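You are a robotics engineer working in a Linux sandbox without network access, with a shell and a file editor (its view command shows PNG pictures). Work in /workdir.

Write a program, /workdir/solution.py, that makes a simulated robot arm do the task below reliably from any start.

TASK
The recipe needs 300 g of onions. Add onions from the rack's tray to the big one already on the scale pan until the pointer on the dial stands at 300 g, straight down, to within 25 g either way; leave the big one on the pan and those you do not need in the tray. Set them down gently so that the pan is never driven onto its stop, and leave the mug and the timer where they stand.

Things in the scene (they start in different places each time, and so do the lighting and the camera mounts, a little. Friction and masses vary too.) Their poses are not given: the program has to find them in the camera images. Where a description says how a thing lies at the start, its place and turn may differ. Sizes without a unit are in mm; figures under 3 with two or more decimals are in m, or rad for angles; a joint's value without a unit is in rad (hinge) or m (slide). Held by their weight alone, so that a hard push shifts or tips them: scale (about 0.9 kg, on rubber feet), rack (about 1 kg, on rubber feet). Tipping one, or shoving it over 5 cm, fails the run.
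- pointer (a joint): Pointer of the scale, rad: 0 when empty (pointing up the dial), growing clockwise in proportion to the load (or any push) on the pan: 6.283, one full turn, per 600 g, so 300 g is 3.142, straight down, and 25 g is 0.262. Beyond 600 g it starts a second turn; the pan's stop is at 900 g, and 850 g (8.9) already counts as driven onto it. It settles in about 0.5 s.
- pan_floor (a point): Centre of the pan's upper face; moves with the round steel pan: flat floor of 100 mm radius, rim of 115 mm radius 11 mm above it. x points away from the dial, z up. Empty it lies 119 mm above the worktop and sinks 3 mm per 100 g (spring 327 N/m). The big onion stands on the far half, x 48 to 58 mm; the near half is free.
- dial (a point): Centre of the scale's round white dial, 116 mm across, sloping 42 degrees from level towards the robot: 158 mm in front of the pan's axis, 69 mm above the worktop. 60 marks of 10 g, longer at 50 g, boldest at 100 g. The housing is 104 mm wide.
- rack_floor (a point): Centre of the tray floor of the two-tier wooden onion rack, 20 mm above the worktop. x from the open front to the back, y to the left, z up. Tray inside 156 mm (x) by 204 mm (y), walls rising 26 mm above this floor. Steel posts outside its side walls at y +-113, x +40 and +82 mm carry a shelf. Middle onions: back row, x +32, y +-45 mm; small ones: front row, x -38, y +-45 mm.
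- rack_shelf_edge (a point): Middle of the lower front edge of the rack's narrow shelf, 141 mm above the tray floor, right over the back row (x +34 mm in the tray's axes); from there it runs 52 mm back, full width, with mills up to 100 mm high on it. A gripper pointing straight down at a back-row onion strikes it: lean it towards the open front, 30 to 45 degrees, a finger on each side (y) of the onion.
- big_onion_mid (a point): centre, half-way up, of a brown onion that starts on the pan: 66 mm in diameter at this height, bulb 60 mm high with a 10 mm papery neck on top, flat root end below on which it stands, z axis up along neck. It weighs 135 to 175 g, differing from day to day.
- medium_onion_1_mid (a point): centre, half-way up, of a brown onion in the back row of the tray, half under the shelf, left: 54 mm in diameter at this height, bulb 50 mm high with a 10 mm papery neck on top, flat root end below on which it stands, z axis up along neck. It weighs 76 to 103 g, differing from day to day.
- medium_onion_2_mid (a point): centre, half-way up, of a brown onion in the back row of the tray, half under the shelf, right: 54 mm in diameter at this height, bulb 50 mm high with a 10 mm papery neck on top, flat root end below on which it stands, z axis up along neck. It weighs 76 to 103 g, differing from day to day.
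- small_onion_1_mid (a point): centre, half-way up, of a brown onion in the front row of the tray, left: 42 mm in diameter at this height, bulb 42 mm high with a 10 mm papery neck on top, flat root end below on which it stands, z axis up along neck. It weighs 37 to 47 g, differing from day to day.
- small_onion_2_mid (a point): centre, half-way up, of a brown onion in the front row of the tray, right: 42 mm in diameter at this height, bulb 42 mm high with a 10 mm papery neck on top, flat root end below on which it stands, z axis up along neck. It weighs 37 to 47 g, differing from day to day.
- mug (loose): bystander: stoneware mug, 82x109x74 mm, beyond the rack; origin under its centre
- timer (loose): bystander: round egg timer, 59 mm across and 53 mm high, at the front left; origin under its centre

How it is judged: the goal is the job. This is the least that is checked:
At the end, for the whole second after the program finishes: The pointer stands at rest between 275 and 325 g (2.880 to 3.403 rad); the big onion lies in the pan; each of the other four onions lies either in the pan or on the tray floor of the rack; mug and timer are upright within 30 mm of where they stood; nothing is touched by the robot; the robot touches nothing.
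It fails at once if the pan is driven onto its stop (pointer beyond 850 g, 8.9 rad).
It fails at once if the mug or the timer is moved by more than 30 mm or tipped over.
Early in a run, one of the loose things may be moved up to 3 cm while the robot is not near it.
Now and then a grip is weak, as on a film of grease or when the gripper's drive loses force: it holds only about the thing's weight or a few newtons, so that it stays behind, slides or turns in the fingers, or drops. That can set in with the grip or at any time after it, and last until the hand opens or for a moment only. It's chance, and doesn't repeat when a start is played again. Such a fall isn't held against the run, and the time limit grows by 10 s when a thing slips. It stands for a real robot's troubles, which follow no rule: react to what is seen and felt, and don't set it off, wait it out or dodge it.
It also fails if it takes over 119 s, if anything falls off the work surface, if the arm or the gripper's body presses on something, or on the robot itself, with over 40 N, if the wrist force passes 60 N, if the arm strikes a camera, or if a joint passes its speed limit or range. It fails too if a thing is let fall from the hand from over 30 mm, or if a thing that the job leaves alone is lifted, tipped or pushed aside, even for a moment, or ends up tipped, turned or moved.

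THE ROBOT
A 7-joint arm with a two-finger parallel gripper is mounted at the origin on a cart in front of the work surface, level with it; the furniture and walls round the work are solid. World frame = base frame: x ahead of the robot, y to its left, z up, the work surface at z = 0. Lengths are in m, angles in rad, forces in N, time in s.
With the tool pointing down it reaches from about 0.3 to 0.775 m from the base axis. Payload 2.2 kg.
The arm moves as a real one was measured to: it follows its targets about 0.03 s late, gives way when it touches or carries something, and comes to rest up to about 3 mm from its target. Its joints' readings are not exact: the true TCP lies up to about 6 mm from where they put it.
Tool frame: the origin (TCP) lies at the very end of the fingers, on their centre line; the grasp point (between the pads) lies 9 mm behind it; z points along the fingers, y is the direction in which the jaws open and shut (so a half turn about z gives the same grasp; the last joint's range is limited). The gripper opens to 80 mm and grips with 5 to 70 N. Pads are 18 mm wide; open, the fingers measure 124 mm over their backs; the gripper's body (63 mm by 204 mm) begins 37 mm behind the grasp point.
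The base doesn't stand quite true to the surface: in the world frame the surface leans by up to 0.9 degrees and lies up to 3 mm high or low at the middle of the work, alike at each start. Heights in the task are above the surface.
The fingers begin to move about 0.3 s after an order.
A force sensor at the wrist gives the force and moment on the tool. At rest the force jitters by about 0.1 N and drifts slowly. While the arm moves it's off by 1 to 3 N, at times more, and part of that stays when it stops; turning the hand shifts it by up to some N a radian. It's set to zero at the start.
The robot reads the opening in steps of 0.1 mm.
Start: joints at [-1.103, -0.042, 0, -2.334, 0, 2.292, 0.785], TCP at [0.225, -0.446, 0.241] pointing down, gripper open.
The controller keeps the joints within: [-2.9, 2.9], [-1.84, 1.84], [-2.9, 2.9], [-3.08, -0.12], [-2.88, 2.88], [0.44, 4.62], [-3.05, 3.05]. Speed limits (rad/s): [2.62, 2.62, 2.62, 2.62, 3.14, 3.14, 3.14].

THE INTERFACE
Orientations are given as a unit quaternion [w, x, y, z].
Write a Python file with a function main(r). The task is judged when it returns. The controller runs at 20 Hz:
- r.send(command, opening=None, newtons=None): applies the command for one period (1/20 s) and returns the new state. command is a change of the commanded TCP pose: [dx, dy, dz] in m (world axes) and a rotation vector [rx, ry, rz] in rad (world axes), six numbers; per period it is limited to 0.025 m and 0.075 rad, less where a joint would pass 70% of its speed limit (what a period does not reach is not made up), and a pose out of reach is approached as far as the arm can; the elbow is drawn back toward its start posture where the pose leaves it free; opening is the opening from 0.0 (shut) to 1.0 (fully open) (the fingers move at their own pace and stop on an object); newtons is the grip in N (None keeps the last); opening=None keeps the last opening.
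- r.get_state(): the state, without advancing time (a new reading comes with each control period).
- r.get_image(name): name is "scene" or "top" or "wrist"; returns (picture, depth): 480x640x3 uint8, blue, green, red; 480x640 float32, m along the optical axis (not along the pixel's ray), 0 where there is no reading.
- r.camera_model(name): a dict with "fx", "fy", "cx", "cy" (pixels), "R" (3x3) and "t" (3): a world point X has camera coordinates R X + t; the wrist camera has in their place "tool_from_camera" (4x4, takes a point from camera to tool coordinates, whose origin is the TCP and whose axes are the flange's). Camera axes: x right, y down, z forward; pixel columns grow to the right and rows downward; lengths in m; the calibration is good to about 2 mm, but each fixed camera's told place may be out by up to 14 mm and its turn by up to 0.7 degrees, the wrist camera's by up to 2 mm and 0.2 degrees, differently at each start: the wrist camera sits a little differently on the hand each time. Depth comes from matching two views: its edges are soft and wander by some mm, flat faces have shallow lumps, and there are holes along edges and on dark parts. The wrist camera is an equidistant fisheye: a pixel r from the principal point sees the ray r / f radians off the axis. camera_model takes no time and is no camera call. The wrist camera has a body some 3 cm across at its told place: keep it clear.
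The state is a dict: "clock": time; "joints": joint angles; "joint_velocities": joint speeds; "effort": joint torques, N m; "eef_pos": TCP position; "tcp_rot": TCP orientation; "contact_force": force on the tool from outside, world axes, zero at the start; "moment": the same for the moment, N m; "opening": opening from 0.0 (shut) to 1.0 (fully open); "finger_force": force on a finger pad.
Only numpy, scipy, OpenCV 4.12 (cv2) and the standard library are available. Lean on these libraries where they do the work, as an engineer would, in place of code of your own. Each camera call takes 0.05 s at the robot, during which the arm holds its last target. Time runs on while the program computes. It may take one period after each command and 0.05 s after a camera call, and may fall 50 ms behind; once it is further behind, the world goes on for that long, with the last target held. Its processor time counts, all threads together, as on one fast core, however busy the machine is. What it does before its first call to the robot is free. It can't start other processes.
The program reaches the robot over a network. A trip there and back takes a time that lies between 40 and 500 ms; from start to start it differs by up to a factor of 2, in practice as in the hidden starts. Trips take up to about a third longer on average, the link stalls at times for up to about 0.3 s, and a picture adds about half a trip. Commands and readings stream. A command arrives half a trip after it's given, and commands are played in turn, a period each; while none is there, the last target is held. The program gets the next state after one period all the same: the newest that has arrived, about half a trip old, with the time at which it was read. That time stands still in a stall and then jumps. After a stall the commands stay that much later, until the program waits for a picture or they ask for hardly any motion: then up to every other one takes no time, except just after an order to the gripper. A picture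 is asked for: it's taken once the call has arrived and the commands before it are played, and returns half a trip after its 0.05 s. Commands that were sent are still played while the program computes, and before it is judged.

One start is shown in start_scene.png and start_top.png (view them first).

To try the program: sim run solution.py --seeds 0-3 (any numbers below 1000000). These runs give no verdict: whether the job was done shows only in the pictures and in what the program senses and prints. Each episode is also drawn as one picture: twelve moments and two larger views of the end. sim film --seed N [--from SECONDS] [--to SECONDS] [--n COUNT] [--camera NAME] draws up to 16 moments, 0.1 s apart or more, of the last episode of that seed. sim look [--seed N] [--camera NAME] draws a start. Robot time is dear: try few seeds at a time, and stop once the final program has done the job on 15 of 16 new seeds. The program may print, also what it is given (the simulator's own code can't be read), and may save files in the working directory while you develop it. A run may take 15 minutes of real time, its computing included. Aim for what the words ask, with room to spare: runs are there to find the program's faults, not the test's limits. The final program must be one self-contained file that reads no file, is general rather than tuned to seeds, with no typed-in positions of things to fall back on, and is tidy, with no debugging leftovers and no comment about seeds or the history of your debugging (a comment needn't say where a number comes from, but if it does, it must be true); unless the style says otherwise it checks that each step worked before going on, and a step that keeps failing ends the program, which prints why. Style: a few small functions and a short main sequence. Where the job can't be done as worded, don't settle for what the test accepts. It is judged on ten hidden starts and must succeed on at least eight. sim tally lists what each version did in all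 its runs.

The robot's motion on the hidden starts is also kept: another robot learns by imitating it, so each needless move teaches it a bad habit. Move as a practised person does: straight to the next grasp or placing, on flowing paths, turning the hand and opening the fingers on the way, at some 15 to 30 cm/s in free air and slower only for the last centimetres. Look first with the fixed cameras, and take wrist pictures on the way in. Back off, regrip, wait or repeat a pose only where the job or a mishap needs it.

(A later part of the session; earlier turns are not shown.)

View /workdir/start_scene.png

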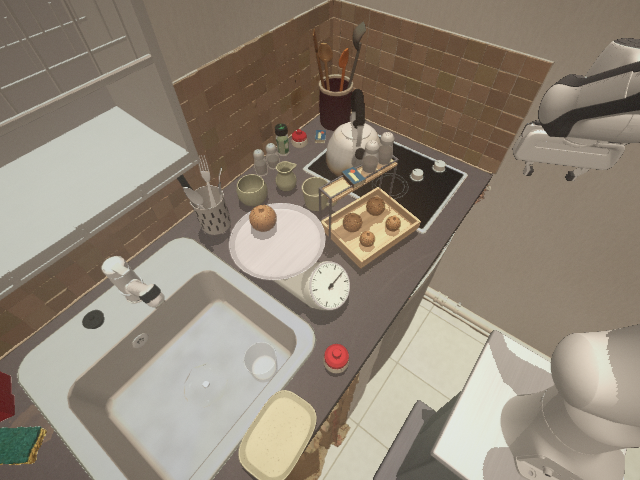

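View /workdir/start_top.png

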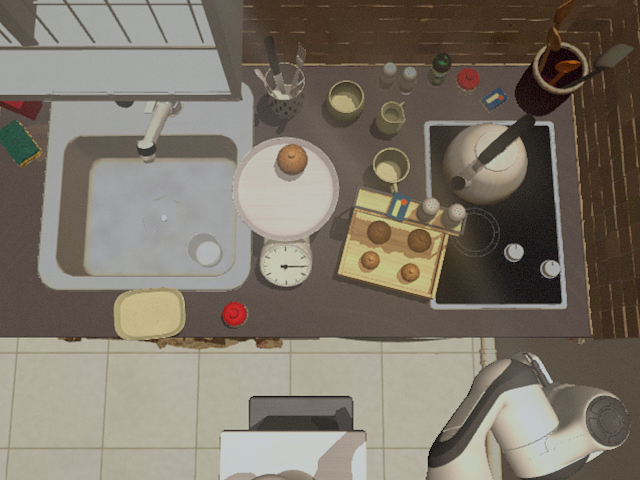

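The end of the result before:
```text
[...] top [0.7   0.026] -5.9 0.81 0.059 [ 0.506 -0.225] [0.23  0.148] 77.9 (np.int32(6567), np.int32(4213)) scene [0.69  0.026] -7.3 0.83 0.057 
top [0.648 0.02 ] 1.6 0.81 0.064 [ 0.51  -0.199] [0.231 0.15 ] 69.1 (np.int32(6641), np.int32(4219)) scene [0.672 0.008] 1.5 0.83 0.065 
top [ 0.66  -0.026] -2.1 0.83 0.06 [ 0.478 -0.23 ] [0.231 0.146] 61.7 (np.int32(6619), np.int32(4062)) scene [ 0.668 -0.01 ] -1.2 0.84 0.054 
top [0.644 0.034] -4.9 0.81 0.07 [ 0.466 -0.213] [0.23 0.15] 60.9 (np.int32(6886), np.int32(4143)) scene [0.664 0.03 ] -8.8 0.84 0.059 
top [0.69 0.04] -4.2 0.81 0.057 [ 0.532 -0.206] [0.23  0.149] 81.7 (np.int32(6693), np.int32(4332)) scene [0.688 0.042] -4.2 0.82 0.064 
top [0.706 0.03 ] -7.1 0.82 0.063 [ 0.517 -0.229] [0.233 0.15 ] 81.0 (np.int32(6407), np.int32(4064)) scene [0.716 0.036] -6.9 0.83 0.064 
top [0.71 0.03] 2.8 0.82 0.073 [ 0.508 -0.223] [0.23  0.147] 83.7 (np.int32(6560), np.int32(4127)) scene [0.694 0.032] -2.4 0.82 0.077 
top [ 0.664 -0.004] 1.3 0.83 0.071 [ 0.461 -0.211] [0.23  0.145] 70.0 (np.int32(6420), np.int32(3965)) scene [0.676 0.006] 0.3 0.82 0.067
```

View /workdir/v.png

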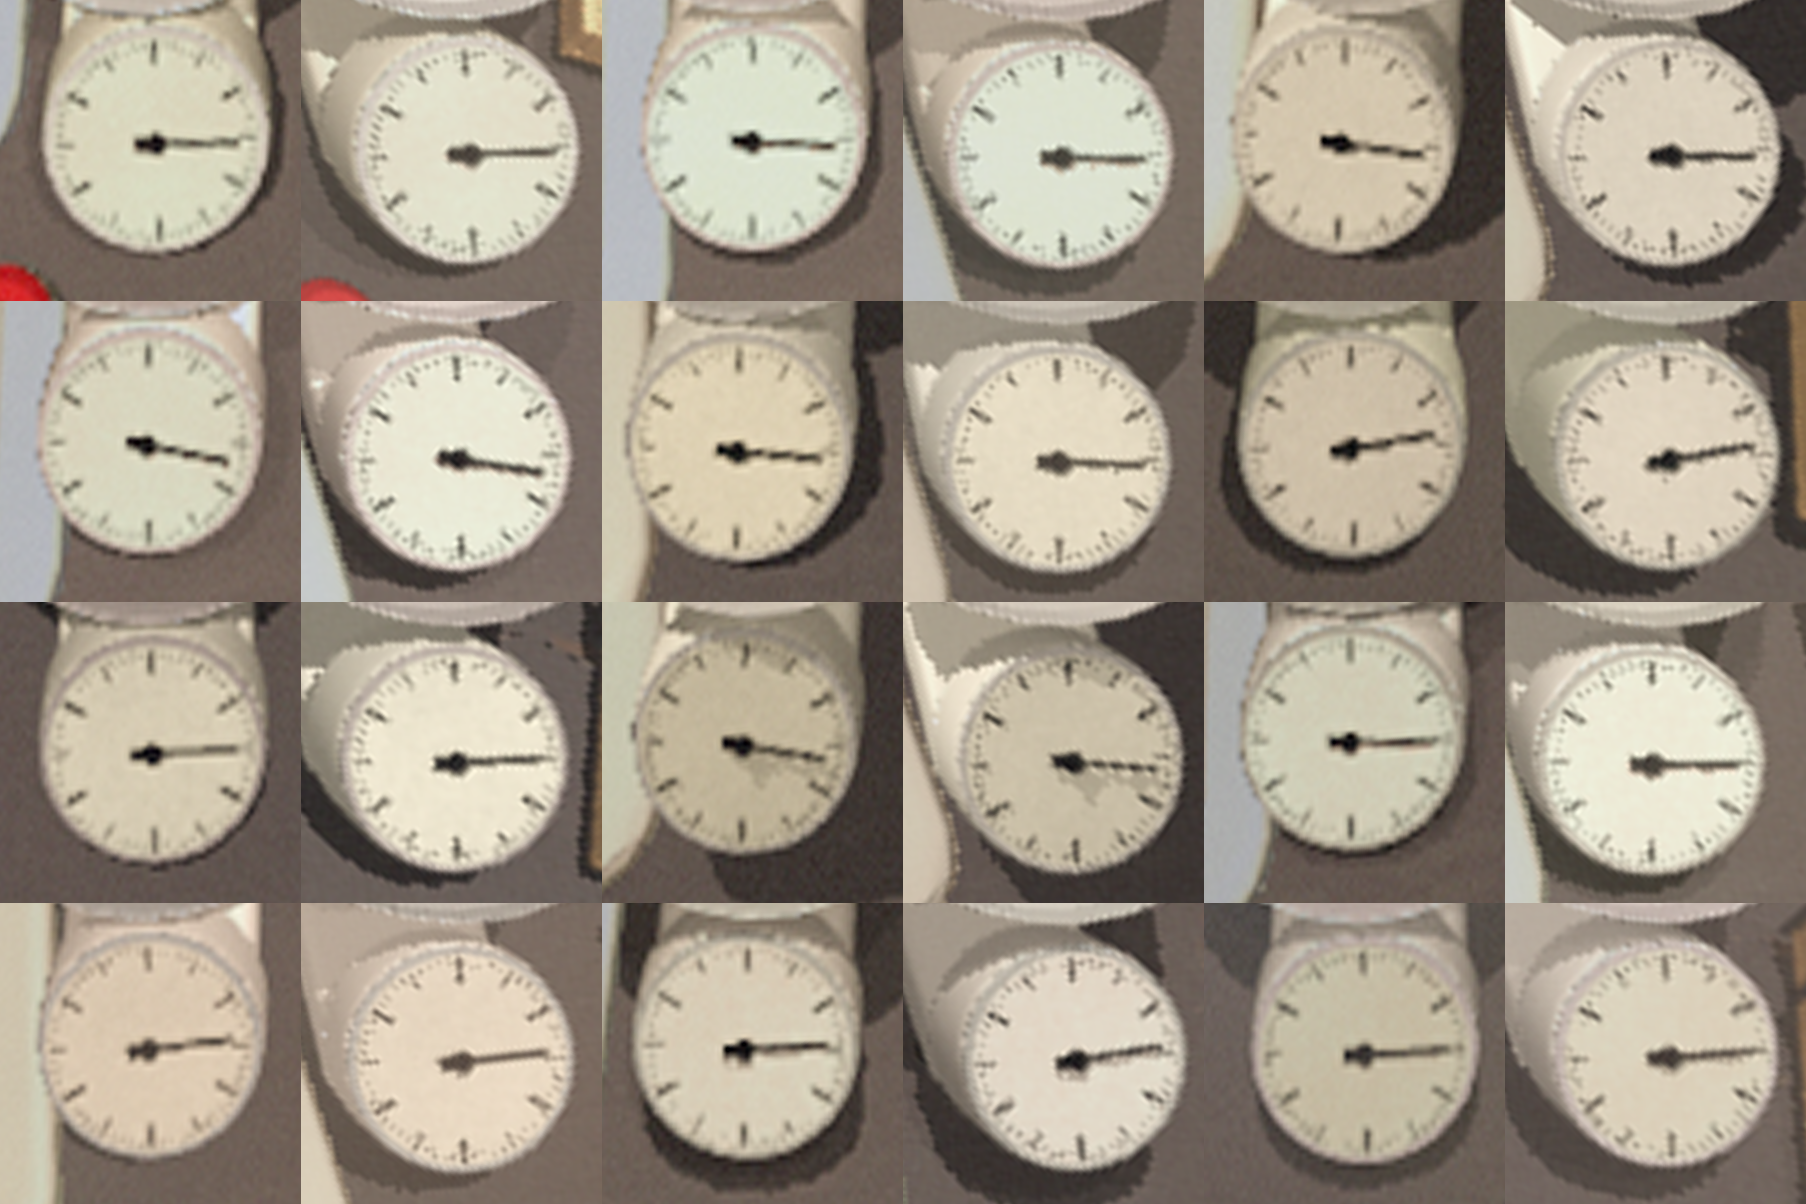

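```bash
cd /workdir; cat > cap2.py <<'E'
import pickle,cv2,numpy as np
from scipy.spatial.transform import Rotation
V,U=np.mgrid[:480,:640].astype(np.float32)
E
sed -n '/^class View/,/^if __name__/p' p2.py | head -n -1 >> cap2.py; cat >> cap2.py <<'E'
def rot(p): return Rotation.from_euler('ZYZ',[p[3],np.pi-p[4],p[5]])
def tcp(p): return p[:3]+rot(p).apply([0,0,.009])
class Arm:
    def __init__(s,r):
        s.r=r;st=r.get_state();R=Rotation.from_quat(st['tcp_rot'],scalar_first=True);x=R.apply([1,0,0])
        s.p=np.r_[st['eef_pos']+[0,0,.009],np.arctan2(x[1],x[0])-np.pi,0,0];s.log=[]
    def move(s,*legs):
        ps=[s.p];ts=[0]
        for p,v in legs:
            d=p-ps[-1];ts.append(ts[-1]+max(np.linalg.norm(d[:3])/v,np.linalg.norm(d[3:])/1.4));ps.append(p)
        t=np.arange(-7,ts[-1]/.05+8)*.05;w=np.hanning(10)[1:-1];w/=w.sum()
        P=np.array([np.convolve(np.interp(t,ts,c),w,'valid') for c in np.array(ps).T]).T
        for p in P[1:]:
            st=s.r.send(np.r_[tcp(p)-tcp(s.p),(rot(p)*rot(s.p).inv()).as_rotvec()]);s.p=p;s.log.append((tcp(p),rot(p).as_quat(scalar_first=True),st))
def back(p,d): return p-np.r_[rot(p).apply([0,0,d]),0,0,0]
def main(r):
    d={}
    for n in('top','scene'): d[n]=r.get_image(n);d[n+'_m']=r.camera_model(n)
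    d['wrist_m']=r.camera_model('wrist')
    v=View(d,'top');c,a,_=pan(v);(cc,wh,ang),_,_=rack(v)
    yaw=np.radians((ang+45)%90-45);x=np.array([np.cos(yaw),np.sin(yaw)]);y=np.array([-x[1],x[0]])
    o=np.array(cc)+x*(.091-min(wh)/2)
    arm=Arm(r);d['w']=[]
    def snap():
        s0=r.get_state();im=r.get_image('wrist');s1=r.get_state();s2=r.send(np.zeros(6));d['w'].append((im,s0,s1,s2,r.get_image('scene'),r.get_state()))
        print([round(s['clock'],2) for s in(s0,s1,s2)],[(1000*(s['eef_pos']-tcp(arm.p))).round(1) for s in(s0,s1,s2,r.get_state())],s1['joints'].round(2),s1['contact_force'].round(1))
    arm.move((back(np.r_[o-.038*x-.045*y,.041,yaw,.3,0],.11),.25));snap()
    arm.move((back(np.r_[o+.032*x-.045*y,.045,yaw,.6,.15],.13),.25));snap()
    arm.move((np.r_[o-.06*x,.2,yaw,.6,0],.2),(np.r_[c-[.045,0],.185,a,.6,0],.25));snap()
    arm.move((back(np.r_[c-[.045,0],.14,a,.6,0],.1),.2));snap()
    for op in(.5,1):
      t0=r.get_state()['clock'];L=[r.send(np.zeros(6),op,20) for i in range(24)];print([(round(s['clock']-t0,2),round(s['opening']*80,1)) for s in L])
    d['log']=arm.log
    pickle.dump(d,open(f'data/w_{int(abs(d["top_m"]["t"][0])*1e6)}.pkl','wb'))
E
sim run cap2.py --seeds 0-2; ls pics
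```

```text
seed 0: ran (14.56 s)
  peaks (forces smoothed over 0.04 s; joint_speed as a share of its limit): {'wrist_N': 2.5, 'joint_speed': 0.78}
  printed:
    [3.92, 4.28, 4.38] [array([-7.8, -5.7,  3.9]), array([ 0.2, -1.2,  0.5]), array([ 0.3, -1.1,  0.5]), array([ 0.3, -1.1,  0.5])] [-0.96  0.17  0.43 -2.54  0.16  2.97 -2.84] [ 1.3 -4.2  0.4]
    [5.34, 5.72, 5.78] [array([-11.9,   4.8,  -1.8]), array([-1.2,  0.6, -0.3]), array([-1.1,  1.6,  0.2]), array([-2.6,  0. , -0.4])] [-1.4   0.35  0.91 -2.56  0.36  3.34 -2.98] [ 1.9 -4.2  1.9]
    [8.15, 8.55, 8.6] [array([-62.2, -70.8,   2.1]), array([-46.3, -57.4,   0.3]), array([-46.3, -57.2,   0.3]), array([-46.2, -56.8,   0.4])] [ 0.23  0.29 -0.23 -2.36  0.26  3.21 -2.47] [ 1.1 -3.7  0.8]
    [9.7, 10.15, 10.17] [array([-26.2, -57. , -11. ]), array([-47.8, -57.3,   1. ]), array([-47.8, -57.1,   1.1]), array([-47.7, -56.6,   1. ])] [ 0.71  0.08 -0.76 -2.56 -0.07  3.18 -2.2 ] [ 1.5 -3.5  0.8]
    [(0.05, 79.9), (0.12, 79.9), (0.18, 79.9), (0.23, 79.9), (0.28, 79.9), (0.29, 79.9), (0.34, 79.9), (0.43, 79.9), (0.47, 79.9), (0.53, 79.9), (0.58, 78.8), (0.61, 76.6), (0.66, 72.4), (0.73, 66.0), (0.77, 62.0), (0.82, 57.0), (0.88, 51.2), (0.93, 46.2), (0.98, 42.3), (1.01, 41.1), (1.05, 40.5), (1.09, 40.2), (1.18, 40.1), (1.23, 40.0)]
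    [(0.05, 40.0), (0.08, 40.0), (0.13, 40.0), (0.2, 40.0), (0.26, 40.0), (0.29, 40.0), (0.3, 40.0), (0.35, 40.0), (0.44, 40.0), (0.48, 40.0), (0.54, 40.0), (0.59, 42.2), (0.65, 46.9), (0.7, 51.6), (0.75, 56.5), (0.79, 60.5), (0.83, 64.7), (0.88, 68.8), (0.91, 72.1), (0.95, 76.2), (1.06, 79.6), (1.09, 79.8), (1.14, 79.9), (1.17, 79.9)]
seed 1: ran (15.85 s)
  peaks (forces smoothed over 0.04 s; joint_speed as a share of its limit): {'wrist_N': 2.0, 'joint_speed': 0.63}
  printed:
    [3.95, 4.63, 4.68] [array([-22.8, -24.2,  11.8]), array([ 0.1, -1. ,  0.7]), array([ 0.1, -1. ,  0.7]), array([ 0.3, -0.6,  0.7])] [-0.8   0.12  0.32 -2.61 -0.01  3.02 -2.47] [-2.9  1.9 -0.9]
    [5.81, 6.34, 6.39] [array([-16.8,   4.8,   0.1]), array([ 0.7, -0.3,  0.9]), array([ 0.4, -0.8,  0.8]), array([ 0.3, -0.9,  0.6])] [-0.91  0.24  0.45 -2.64  0.07  3.46 -2.42] [-3.4  2.6 -1.6]
    [8.64, 9.25, 9.3] [array([-30.5, -43.3,   4.4]), array([ 0.5, -1. ,  0.6]), array([ 0.5, -1. ,  0.6]), array([ 0.6, -0.6,  0.7])] [ 0.07  0.28  0.03 -2.38  0.37  3.27 -2.67] [-2.6  1.2 -1.1]
    [10.54, 11.12, 11.21] [array([ 37.1,  -1. , -22.6]), array([-0.5, -0.8,  0.6]), array([-0.4, -0.8,  0.7]), array([-0.3, -0.8,  0.9])] [ 0.23  0.05 -0.15 -2.58  0.25  3.24 -2.56] [-2.6  1.2 -1.6]
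    [(0.06, 79.9), (0.11, 79.9), (0.14, 79.9), (0.19, 79.9), (0.24, 79.9), (0.29, 79.9), (0.34, 79.9), (0.4, 79.9), (0.45, 79.9), (0.51, 79.9), (0.56, 79.9), (0.59, 79.9), (0.62, 79.9), (0.67, 79.9), (0.72, 79.3), (0.78, 76.0), (0.82, 71.6), (0.91, 63.6), (0.96, 58.7), (1.01, 53.7), (1.06, 48.6), (1.11, 43.9), (1.16, 41.3), (1.21, 40.5)]
    [(0.05, 40.2), (0.1, 40.1), (0.15, 40.0), (0.2, 40.0), (0.24, 40.0), (0.29, 40.0), (0.33, 40.0), (0.37, 40.0), (0.42, 40.0), (0.48, 40.0), (0.53, 40.0), (0.6, 40.0), (0.65, 40.0), (0.7, 40.1), (0.75, 42.8), (0.8, 46.9), (0.84, 50.7), (0.89, 55.6), (0.93, 58.9), (0.93, 58.9), (0.96, 62.2), (1.01, 67.1), (1.15, 78.7), (1.18, 79.3)]
seed 2: ran (14.27 s)
  peaks (forces smoothed over 0.04 s; joint_speed as a share of its limit): {'wrist_N': 1.72, 'joint_speed': 0.73}
  printed:
    [3.71, 4.09, 4.16] [array([-6.3, -4.8,  2.9]), array([ 0.3, -0.5,  0.2]), array([ 0.3, -0.5,  0.2]), array([ 0.4, -0.6,  0.1])] [-0.69  0.18  0.25 -2.5  -0.4   2.96 -1.89] [-0.6 -0.1  0.2]
    [5.13, 5.67, 5.72] [array([-20.8,  11.5,  -2.5]), array([-5.7,  3.3, -2.8]), array([-6.3,  1.9, -2.7]), array([-6.1,  2.3, -2.7])] [-0.08  0.27 -0.46 -2.45 -0.96  3.26 -1.22] [-1.  -0.1 -0.4]
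    [7.78, 8.22, 8.27] [array([-21.4, -17.6,  -0.1]), array([-5.8,  2.7, -2.6]), array([-5.8,  2.7, -2.6]), array([-5.8,  2.8, -2.6])] [ 0.02  0.33 -0.01 -2.23 -0.52  3.07 -1.83] [-1.2 -0.3 -0.1]
    [9.38, 9.84, 9.88] [array([ 15.3,   2.2, -15. ]), array([-6.9,  2.6, -2.5]), array([-6.8,  2.6, -2.4]), array([-6.8,  2.7, -2.3])] [ 0.07  0.11 -0.05 -2.44 -0.48  3.05 -1.86] [-1.1 -0.3 -0.1]
    [(0.02, 79.9), (0.06, 79.9), (0.12, 79.9), (0.17, 79.9), (0.25, 79.9), (0.29, 79.9), (0.34, 79.9), (0.38, 79.9), (0.42, 79.9), (0.47, 79.9), (0.55, 78.8), (0.6, 75.3), (0.65, 70.8), (0.7, 66.0), (0.75, 61.1), (0.8, 56.1), (0.84, 52.1), (0.89, 47.1), (0.94, 42.7), (0.99, 40.9), (1.04, 40.3), (1.1, 40.1), (1.14, 40.1), (1.19, 40.0)]
    [(0.06, 40.0), (0.11, 40.0), (0.16, 40.0), (0.2, 40.0), (0.25, 40.0), (0.31, 40.0), (0.35, 40.0), (0.39, 40.0), (0.44, 40.0), (0.49, 40.0), (0.53, 40.0), (0.58, 40.7), (0.64, 44.7), (0.71, 50.7), (0.75, 54.8), (0.8, 59.8), (0.86, 65.5), (0.91, 70.4), (0.96, 75.4), (0.98, 77.3), (1.0, 78.1), (1.05, 79.3), (1.16, 79.9), (1.21, 79.9)]
seed 0 drawn, picture: /workdir/pics/film_15_0.png
seed 1 drawn, picture: /workdir/pics/film_15_1.png
seed 2 drawn, picture: /workdir/pics/film_15_2.png
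3 run
film_15_0.png
film_15_1.png
film_15_2.png
```

View /workdir/pics/film_15_0.png

```bash
cd /workdir; cat > viz2.py <<'E'
import pickle,glob,cv2,numpy as np
rows=[]
for f in sorted(glob.glob('data/w_*.pkl'))[1:]:
    d=pickle.load(open(f,'rb'))
    rows.append(np.hstack([w[0][0] for w in d['w']]))
    rows.append(np.hstack([cv2.applyColorMap(cv2.cvtColor(cv2.blur(w[0][0],(3,3)),cv2.COLOR_BGR2HSV)[...,1],cv2.COLORMAP_TURBO) if i<2 else w[4][0] for i,w in enumerate(d['w'])]))
cv2.imwrite('v.png',cv2.resize(np.vstack(rows),None,fx=.75,fy=.75,interpolation=cv2.INTER_AREA))
E
python3 viz2.py
```

View /workdir/v.png

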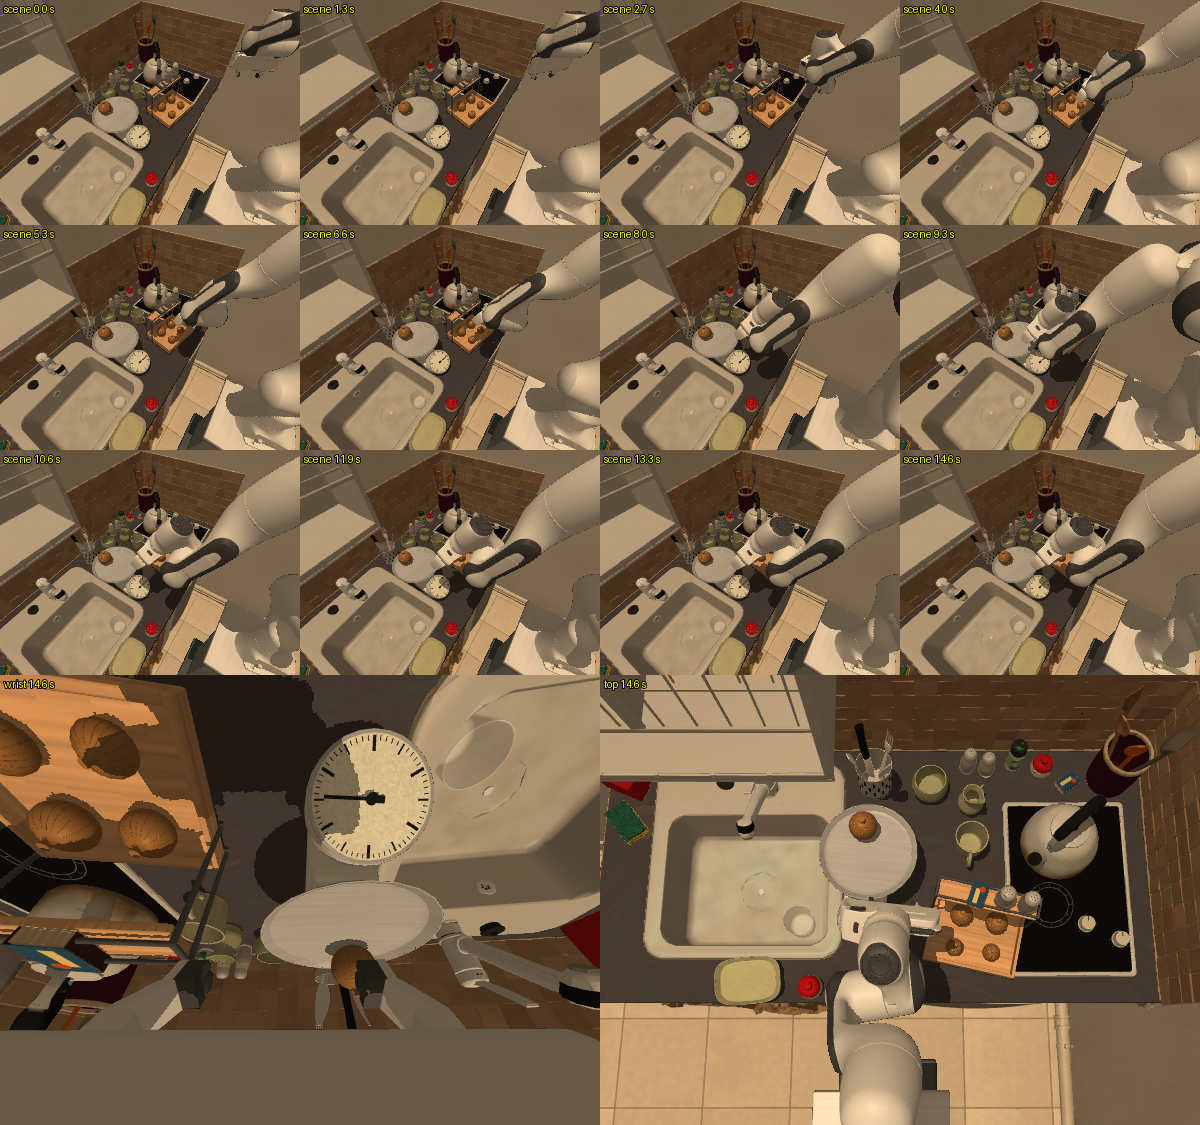

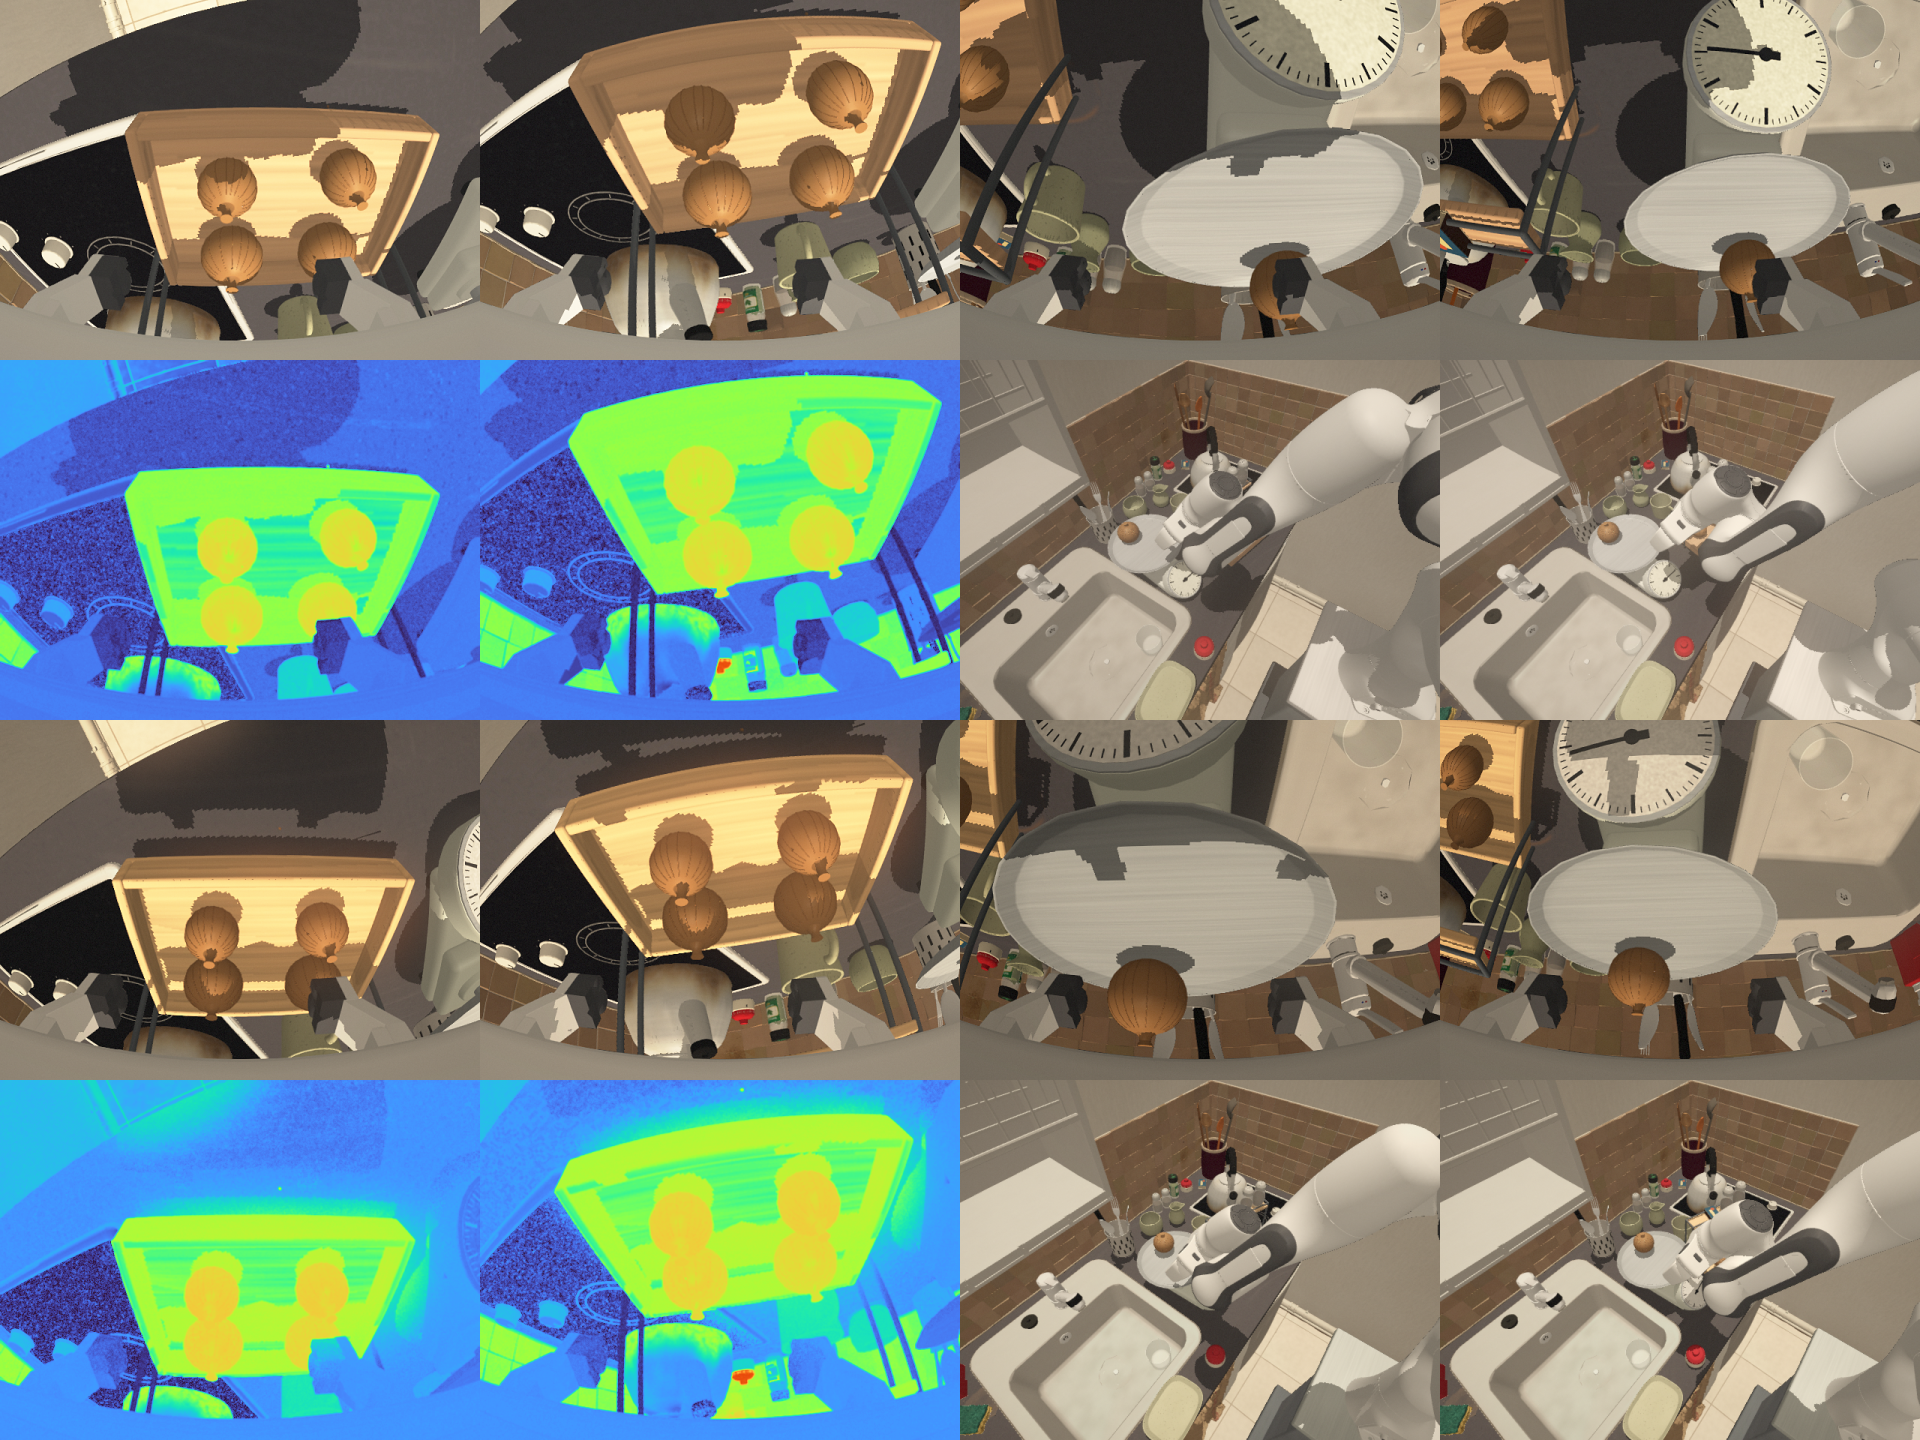

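```bash
cd /workdir; cat > kin.py <<'E'
import numpy as np,pickle,glob
from scipy.spatial.transform import Rotation
DH=[(0,.333,0),(0,0,-1),(0,.316,1),(.0825,0,1),(-.0825,.384,-1),(0,0,1),(.088,0,1)]
Q0=np.array([-1.103,-0.042,0,-2.334,0,2.292,0.785])
def fk(q):
    T=np.eye(4);zs=[];os=[]
    for (a,d,s),t in zip(DH,q):
        c=1-abs(s);ct,st=np.cos(t),np.sin(t)
        T=T@np.array([[ct,-st,0,a],[st*c,ct*c,-s,-s*d],[st*s,ct*s,c,c*d],[0,0,0,1]])
        zs.append(T[:3,2]);os.append(T[:3,3])
    p=T[:3,3]+T[:3,2]*.2194;R=T[:3,:3]@Rotation.from_rotvec([0,0,-np.pi/4]).as_matrix()
    zs=np.array(zs);J=np.vstack([np.cross(zs,p-np.array(os)).T,zs.T])
    return p,R,J
if __name__=='__main__':
  np.set_printoptions(linewidth=200,suppress=True,precision=3)
  print(fk(Q0)[:2])
  f='data/w_38352.pkl'
  d=pickle.load(open(f,'rb'))
  prev=None
  for i,(p,qq,s) in enumerate(d['log']):
    q=s['joints'];P,R,J=fk(q);u,sv,vt=np.linalg.svd(J);n=vt[-1]*np.sign(vt[-1][0])
    if i%3==0:print(i,round(s['clock'],2),q,s['joint_velocities'].round(1),((P-s['eef_pos'])*1e3).round(1),round(sv[-1],3),round(n@s['joint_velocities'],2),round(n@(Q0-q),2),n.round(1))
E
python3 kin.py
```

```text
(array([ 0.225, -0.446,  0.241]), array([[ 0.451, -0.892, -0.   ],
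       [-0.892, -0.451,  0.   ],
       [-0.   , -0.   , -1.   ]]))
0 0.69 [-1.103 -0.042  0.    -2.336  0.     2.292  0.785] [-0.  0.  0. -0.  0.  0.  0.] [-0.   0.  -0.2] 0.219 -0.0 0.0 [ 0.7  0.  -0.7 -0.  -0.   0.   0. ]
3 0.84 [-1.103 -0.042  0.    -2.336  0.     2.292  0.785] [ 0. -0.  0. -0. -0. -0. -0.] [-0.   0.  -0.2] 0.219 0.0 0.0 [ 0.7  0.  -0.7 -0.  -0.   0.   0. ]
6 0.97 [-1.103 -0.042  0.    -2.336  0.     2.292  0.783] [ 0.   0.   0.   0.   0.  -0.  -0.1] [-0.   0.  -0.2] 0.219 -0.01 0.0 [ 0.7  0.  -0.7 -0.  -0.   0.   0. ]
9 1.16 [-1.095 -0.04   0.007 -2.338 -0.001  2.29   0.68 ] [ 0.1  0.   0.1 -0.  -0.  -0.  -1. ] [-0.   0.  -0.2] 0.219 0.01 0.0 [ 0.7  0.  -0.7  0.  -0.  -0.   0. ]
12 1.29 [-1.076 -0.034  0.018 -2.342 -0.008  2.288  0.534] [ 0.2  0.1  0.1 -0.  -0.1 -0.  -1.1] [-0.   0.  -0.2] 0.219 0.02 -0.0 [ 0.7  0.  -0.7  0.  -0.  -0.   0. ]
15 1.45 [-1.055 -0.026  0.031 -2.347 -0.021  2.286  0.357] [ 0.1  0.   0.1 -0.  -0.1 -0.  -1.1] [-0.   0.  -0.2] 0.219 0.02 -0.0 [ 0.7  0.  -0.7  0.  -0.  -0.   0. ]
18 1.61 [-1.034 -0.019  0.046 -2.351 -0.042  2.286  0.185] [ 0.1  0.   0.1 -0.  -0.2 -0.  -1.1] [-0.   0.  -0.2] 0.219 0.03 -0.01 [ 0.7  0.  -0.7  0.  -0.  -0.   0. ]
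21 1.73 [-1.017 -0.014  0.057 -2.356 -0.061  2.289  0.064] [ 0.1  0.   0.1 -0.  -0.2  0.1 -1. ] [-0.   0.  -0.2] 0.219 0.03 -0.01 [ 0.7  0.  -0.7  0.  -0.  -0.   0. ]
24 1.91 [-0.993 -0.007  0.072 -2.366 -0.088  2.305 -0.083] [ 0.1  0.   0.  -0.  -0.2  0.1 -0.8] [-0.   0.  -0.2] 0.22 0.03 -0.02 [ 0.7  0.  -0.7  0.  -0.  -0.   0. ]
27 2.02 [-0.981 -0.005  0.081 -2.372 -0.114  2.317 -0.211] [ 0.1  0.   0.1 -0.1 -0.2  0.1 -1. ] [-0.  -0.  -0.2] 0.22 0.04 -0.03 [ 0.7  0.  -0.7  0.  -0.  -0.   0. ]
30 2.21 [-0.95   0.002  0.098 -2.39  -0.155  2.35  -0.386] [ 0.2  0.   0.1 -0.1 -0.2  0.2 -1. ] [-0.  -0.  -0.2] 0.22 0.06 -0.04 [ 0.7 -0.  -0.7 -0.   0.   0.  -0. ]
33 2.36 [-0.929  0.005  0.109 -2.406 -0.19   2.385 -0.535] [ 0.1  0.   0.1 -0.1 -0.2  0.3 -1. ] [-0.  -0.  -0.2] 0.22 0.05 -0.05 [ 0.7 -0.  -0.7 -0.   0.   0.  -0. ]
36 2.51 [-0.907  0.008  0.12  -2.425 -0.225  2.428 -0.681] [ 0.2  0.   0.1 -0.1 -0.2  0.3 -1. ] [-0.  -0.  -0.2] 0.22 0.07 -0.06 [ 0.7 -0.  -0.7 -0.   0.   0.  -0. ]
39 2.64 [-0.888  0.011  0.128 -2.444 -0.256  2.472 -0.811] [ 0.1  0.   0.  -0.1 -0.2  0.4 -1. ] [-0.  -0.  -0.2] 0.219 0.07 -0.07 [ 0.7 -0.  -0.7 -0.   0.   0.  -0. ]
42 2.8 [-0.867  0.015  0.135 -2.466 -0.289  2.532 -0.97 ] [ 0.1  0.   0.  -0.1 -0.2  0.4 -1. ] [-0.  -0.  -0.2] 0.213 0.08 -0.09 [ 0.7 -0.  -0.7 -0.   0.   0.  -0. ]
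45 2.91 [-0.854  0.02   0.139 -2.482 -0.309  2.576 -1.082] [ 0.1  0.   0.  -0.1 -0.2  0.4 -1. ] [-0.  -0.  -0.2] 0.204 0.08 -0.1 [ 0.7 -0.  -0.7 -0.   0.   0.  -0. ]
48 3.08 [-0.835  0.029  0.145 -2.505 -0.332  2.65  -1.262] [ 0.1  0.1  0.  -0.1 -0.1  0.5 -1.1] [ 0.  -0.  -0.2] 0.186 0.08 -0.13 [ 0.7 -0.  -0.7 -0.   0.   0.  -0. ]
51 3.21 [-0.823  0.039  0.149 -2.521 -0.339  2.713 -1.418] [ 0.1  0.1  0.  -0.1 -0.   0.5 -1.2] [ 0.  -0.  -0.2] 0.169 0.09 -0.17 [ 0.7 -0.  -0.7 -0.   0.1  0.  -0. ]
54 3.38 [-0.811  0.056  0.158 -2.54  -0.333  2.795 -1.639] [ 0.   0.1  0.1 -0.1  0.2  0.5 -1.4] [ 0.  -0.  -0.2] 0.146 0.1 -0.24 [ 0.7 -0.  -0.7 -0.   0.1  0.  -0.1]
57 3.56 [-0.808  0.079  0.179 -2.553 -0.271  2.873 -1.909] [ 0.   0.1  0.2 -0.1  0.5  0.4 -1.7] [ 0.  -0.  -0.2] 0.126 0.19 -0.38 [ 0.7 -0.  -0.7 -0.   0.2  0.  -0.1]
60 3.68 [-0.815  0.098  0.21  -2.558 -0.187  2.919 -2.136] [-0.1  0.2  0.4 -0.   0.8  0.3 -1.9] [ 0.  -0.  -0.2] 0.115 0.2 -0.53 [ 0.7 -0.  -0.7 -0.   0.2  0.  -0.2]
63 3.87 [-0.871  0.13   0.308 -2.558 -0.008  2.964 -2.521] [-0.4  0.2  0.7  0.   1.1  0.2 -2.1] [ 0.1 -0.  -0.2] 0.105 0.22 -0.82 [ 0.7 -0.  -0.6 -0.   0.4  0.  -0.3]
66 4.83 [-0.957  0.165  0.427 -2.537  0.162  2.972 -2.845] [-0. -0. -0. -0.  0.  0. -0.] [ 0.1 -0.  -0.2] 0.103 0.0 -1.07 [ 0.6 -0.  -0.6  0.   0.4 -0.  -0.3]
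69 4.96 [-0.957  0.165  0.427 -2.537  0.162  2.972 -2.845] [-0. -0. -0. -0.  0. -0. -0.] [ 0.1 -0.  -0.2] 0.103 0.0 -1.07 [ 0.6 -0.  -0.6  0.   0.4 -0.  -0.3]
72 5.13 [-0.96   0.166  0.434 -2.537  0.186  2.986 -2.853] [-0.1  0.   0.2 -0.   0.5  0.4 -0.2] [ 0.1 -0.  -0.2] 0.1 0.09 -1.12 [ 0.6 -0.  -0.5  0.   0.4 -0.  -0.3]
75 5.28 [-1.07   0.2    0.582 -2.546  0.363  3.117 -2.957] [-1.5  0.5  1.8 -0.1  1.3  1.1 -0.9] [ 0.1 -0.  -0.2] 0.073 -0.06 -1.88 [ 0.5 -0.  -0.3  0.   0.6 -0.  -0.5]
78 6.29 [-1.397  0.348  0.908 -2.564  0.355  3.34  -2.972] [-0.  0. -0.  0. -0.  0.  0.] [ 0.1 -0.  -0.2] 0.088 0.0 2.88 [ 0.  -0.  -0.2 -0.1 -0.7 -0.   0.6]
81 6.45 [-1.397  0.349  0.908 -2.564  0.355  3.34  -2.972] [-0.  0. -0.  0. -0.  0.  0.] [ 0.1 -0.  -0.2] 0.088 0.06 2.87 [ 0.  -0.  -0.2 -0.1 -0.7 -0.   0.6]
84 6.6 [-1.4    0.345  0.909 -2.568  0.327  3.34  -2.955] [-0.1 -0.1  0.1 -0.1 -0.3 -0.   0.1] [ 0.1 -0.  -0.2] 0.086 0.29 2.84 [ 0.  -0.  -0.2 -0.1 -0.7 -0.   0.6]
87 6.75 [-1.45   0.301  0.971 -2.598  0.287  3.329 -2.929] [-0.7 -0.5  0.8 -0.3 -0.3 -0.2  0.2] [ 0.1 -0.  -0.2] 0.072 0.22 2.79 [ 0.  -0.  -0.2 -0.  -0.7  0.   0.6]
90 6.88 [-1.592  0.219  1.143 -2.644  0.243  3.3   -2.884] [-1.4 -0.6  1.6 -0.3 -0.3 -0.3  0.4] [ 0.1 -0.  -0.2] 0.047 -0.29 -2.68 [ 0.   0.   0.2  0.   0.8 -0.  -0.6]
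93 7.06 [-1.72   0.154  1.324 -2.672  0.209  3.273 -2.821] [ 0.5 -0.1 -0.1  0.   0.  -0.   0.3] [ 0.1 -0.  -0.2] 0.03 -0.17 -2.53 [ 0.   0.   0.1  0.   0.8 -0.  -0.6]
96 7.17 [-1.582  0.144  1.232 -2.661  0.218  3.273 -2.793] [ 1.9 -0.1 -1.5  0.2  0.2  0.   0.2] [ 0.1 -0.  -0.2] 0.029 -0.01 -2.51 [ 0.1  0.   0.1  0.   0.8 -0.  -0.6]
99 7.33 [-1.255  0.131  0.973 -2.632  0.258  3.277 -2.769] [ 1.8 -0.1 -1.5  0.2  0.2  0.   0.1] [ 0.1 -0.  -0.2] 0.031 -0.01 -2.52 [ 0.1  0.   0.1  0.   0.8 -0.  -0.6]
102 7.5 [-0.955  0.129  0.718 -2.606  0.28   3.277 -2.747] [ 1.8  0.  -1.5  0.2  0.1  0.   0.1] [ 0.1 -0.  -0.2] 0.035 -0.06 -2.52 [ 0.1  0.   0.1  0.   0.8 -0.  -0.6]
105 7.66 [-0.663  0.135  0.474 -2.578  0.299  3.275 -2.718] [ 1.8  0.1 -1.5  0.2  0.1 -0.   0.2] [ 0.1 -0.  -0.2] 0.04 -0.05 -2.51 [ 0.1  0.   0.1  0.   0.8 -0.  -0.6]
108 7.78 [-0.434  0.15   0.283 -2.549  0.307  3.269 -2.69 ] [ 1.8  0.2 -1.5  0.3  0.  -0.1  0.3] [ 0.1 -0.  -0.2] 0.046 -0.06 -2.51 [ 0.1  0.   0.1  0.   0.8 -0.  -0.6]
111 7.94 [-0.145  0.184  0.049 -2.498  0.309  3.256 -2.636] [ 1.8  0.3 -1.4  0.4  0.  -0.1  0.4] [ 0.1 -0.  -0.2] 0.054 -0.03 -2.52 [ 0.1  0.   0.   0.1  0.8 -0.  -0.6]
114 8.1 [ 0.097  0.236 -0.131 -2.429  0.301  3.236 -2.561] [ 1.2  0.4 -0.8  0.4 -0.1 -0.1  0.5] [ 0.1 -0.  -0.2] 0.067 -0.15 -2.53 [ 0.2  0.  -0.   0.   0.8 -0.  -0.6]
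117 9.11 [ 0.233  0.294 -0.235 -2.356  0.252  3.209 -2.47 ] [ 0. -0.  0. -0. -0.  0. -0.] [ 0.1 -0.  -0.2] 0.085 -0.0 -2.5 [ 0.2  0.  -0.1  0.   0.7 -0.  -0.6]
120 9.28 [ 0.233  0.294 -0.235 -2.356  0.252  3.209 -2.469] [-0. -0.  0. -0. -0. -0.  0.] [ 0.1 -0.  -0.2] 0.085 -0.03 -2.5 [ 0.2  0.  -0.1  0.   0.7 -0.  -0.6]
123 9.4 [ 0.234  0.289 -0.237 -2.362  0.241  3.209 -2.46 ] [ 0.1 -0.1 -0.1 -0.1 -0.1  0.   0.1] [ 0.1 -0.  -0.2] 0.084 -0.16 -2.49 [ 0.2  0.  -0.1  0.   0.7 -0.  -0.6]
126 9.57 [ 0.302  0.226 -0.309 -2.421  0.207  3.206 -2.431] [ 0.9 -0.6 -0.9 -0.6 -0.3 -0.1  0.3] [ 0.1 -0.  -0.2] 0.067 -0.14 -2.49 [ 0.2  0.  -0.1  0.   0.7 -0.  -0.6]
129 9.7 [ 0.417  0.153 -0.424 -2.486  0.162  3.194 -2.392] [ 1.1 -0.4 -1.2 -0.4 -0.5 -0.1  0.4] [ 0.1 -0.  -0.2] 0.047 -0.02 -2.55 [ 0.3  0.  -0.2  0.   0.7 -0.  -0.6]
```

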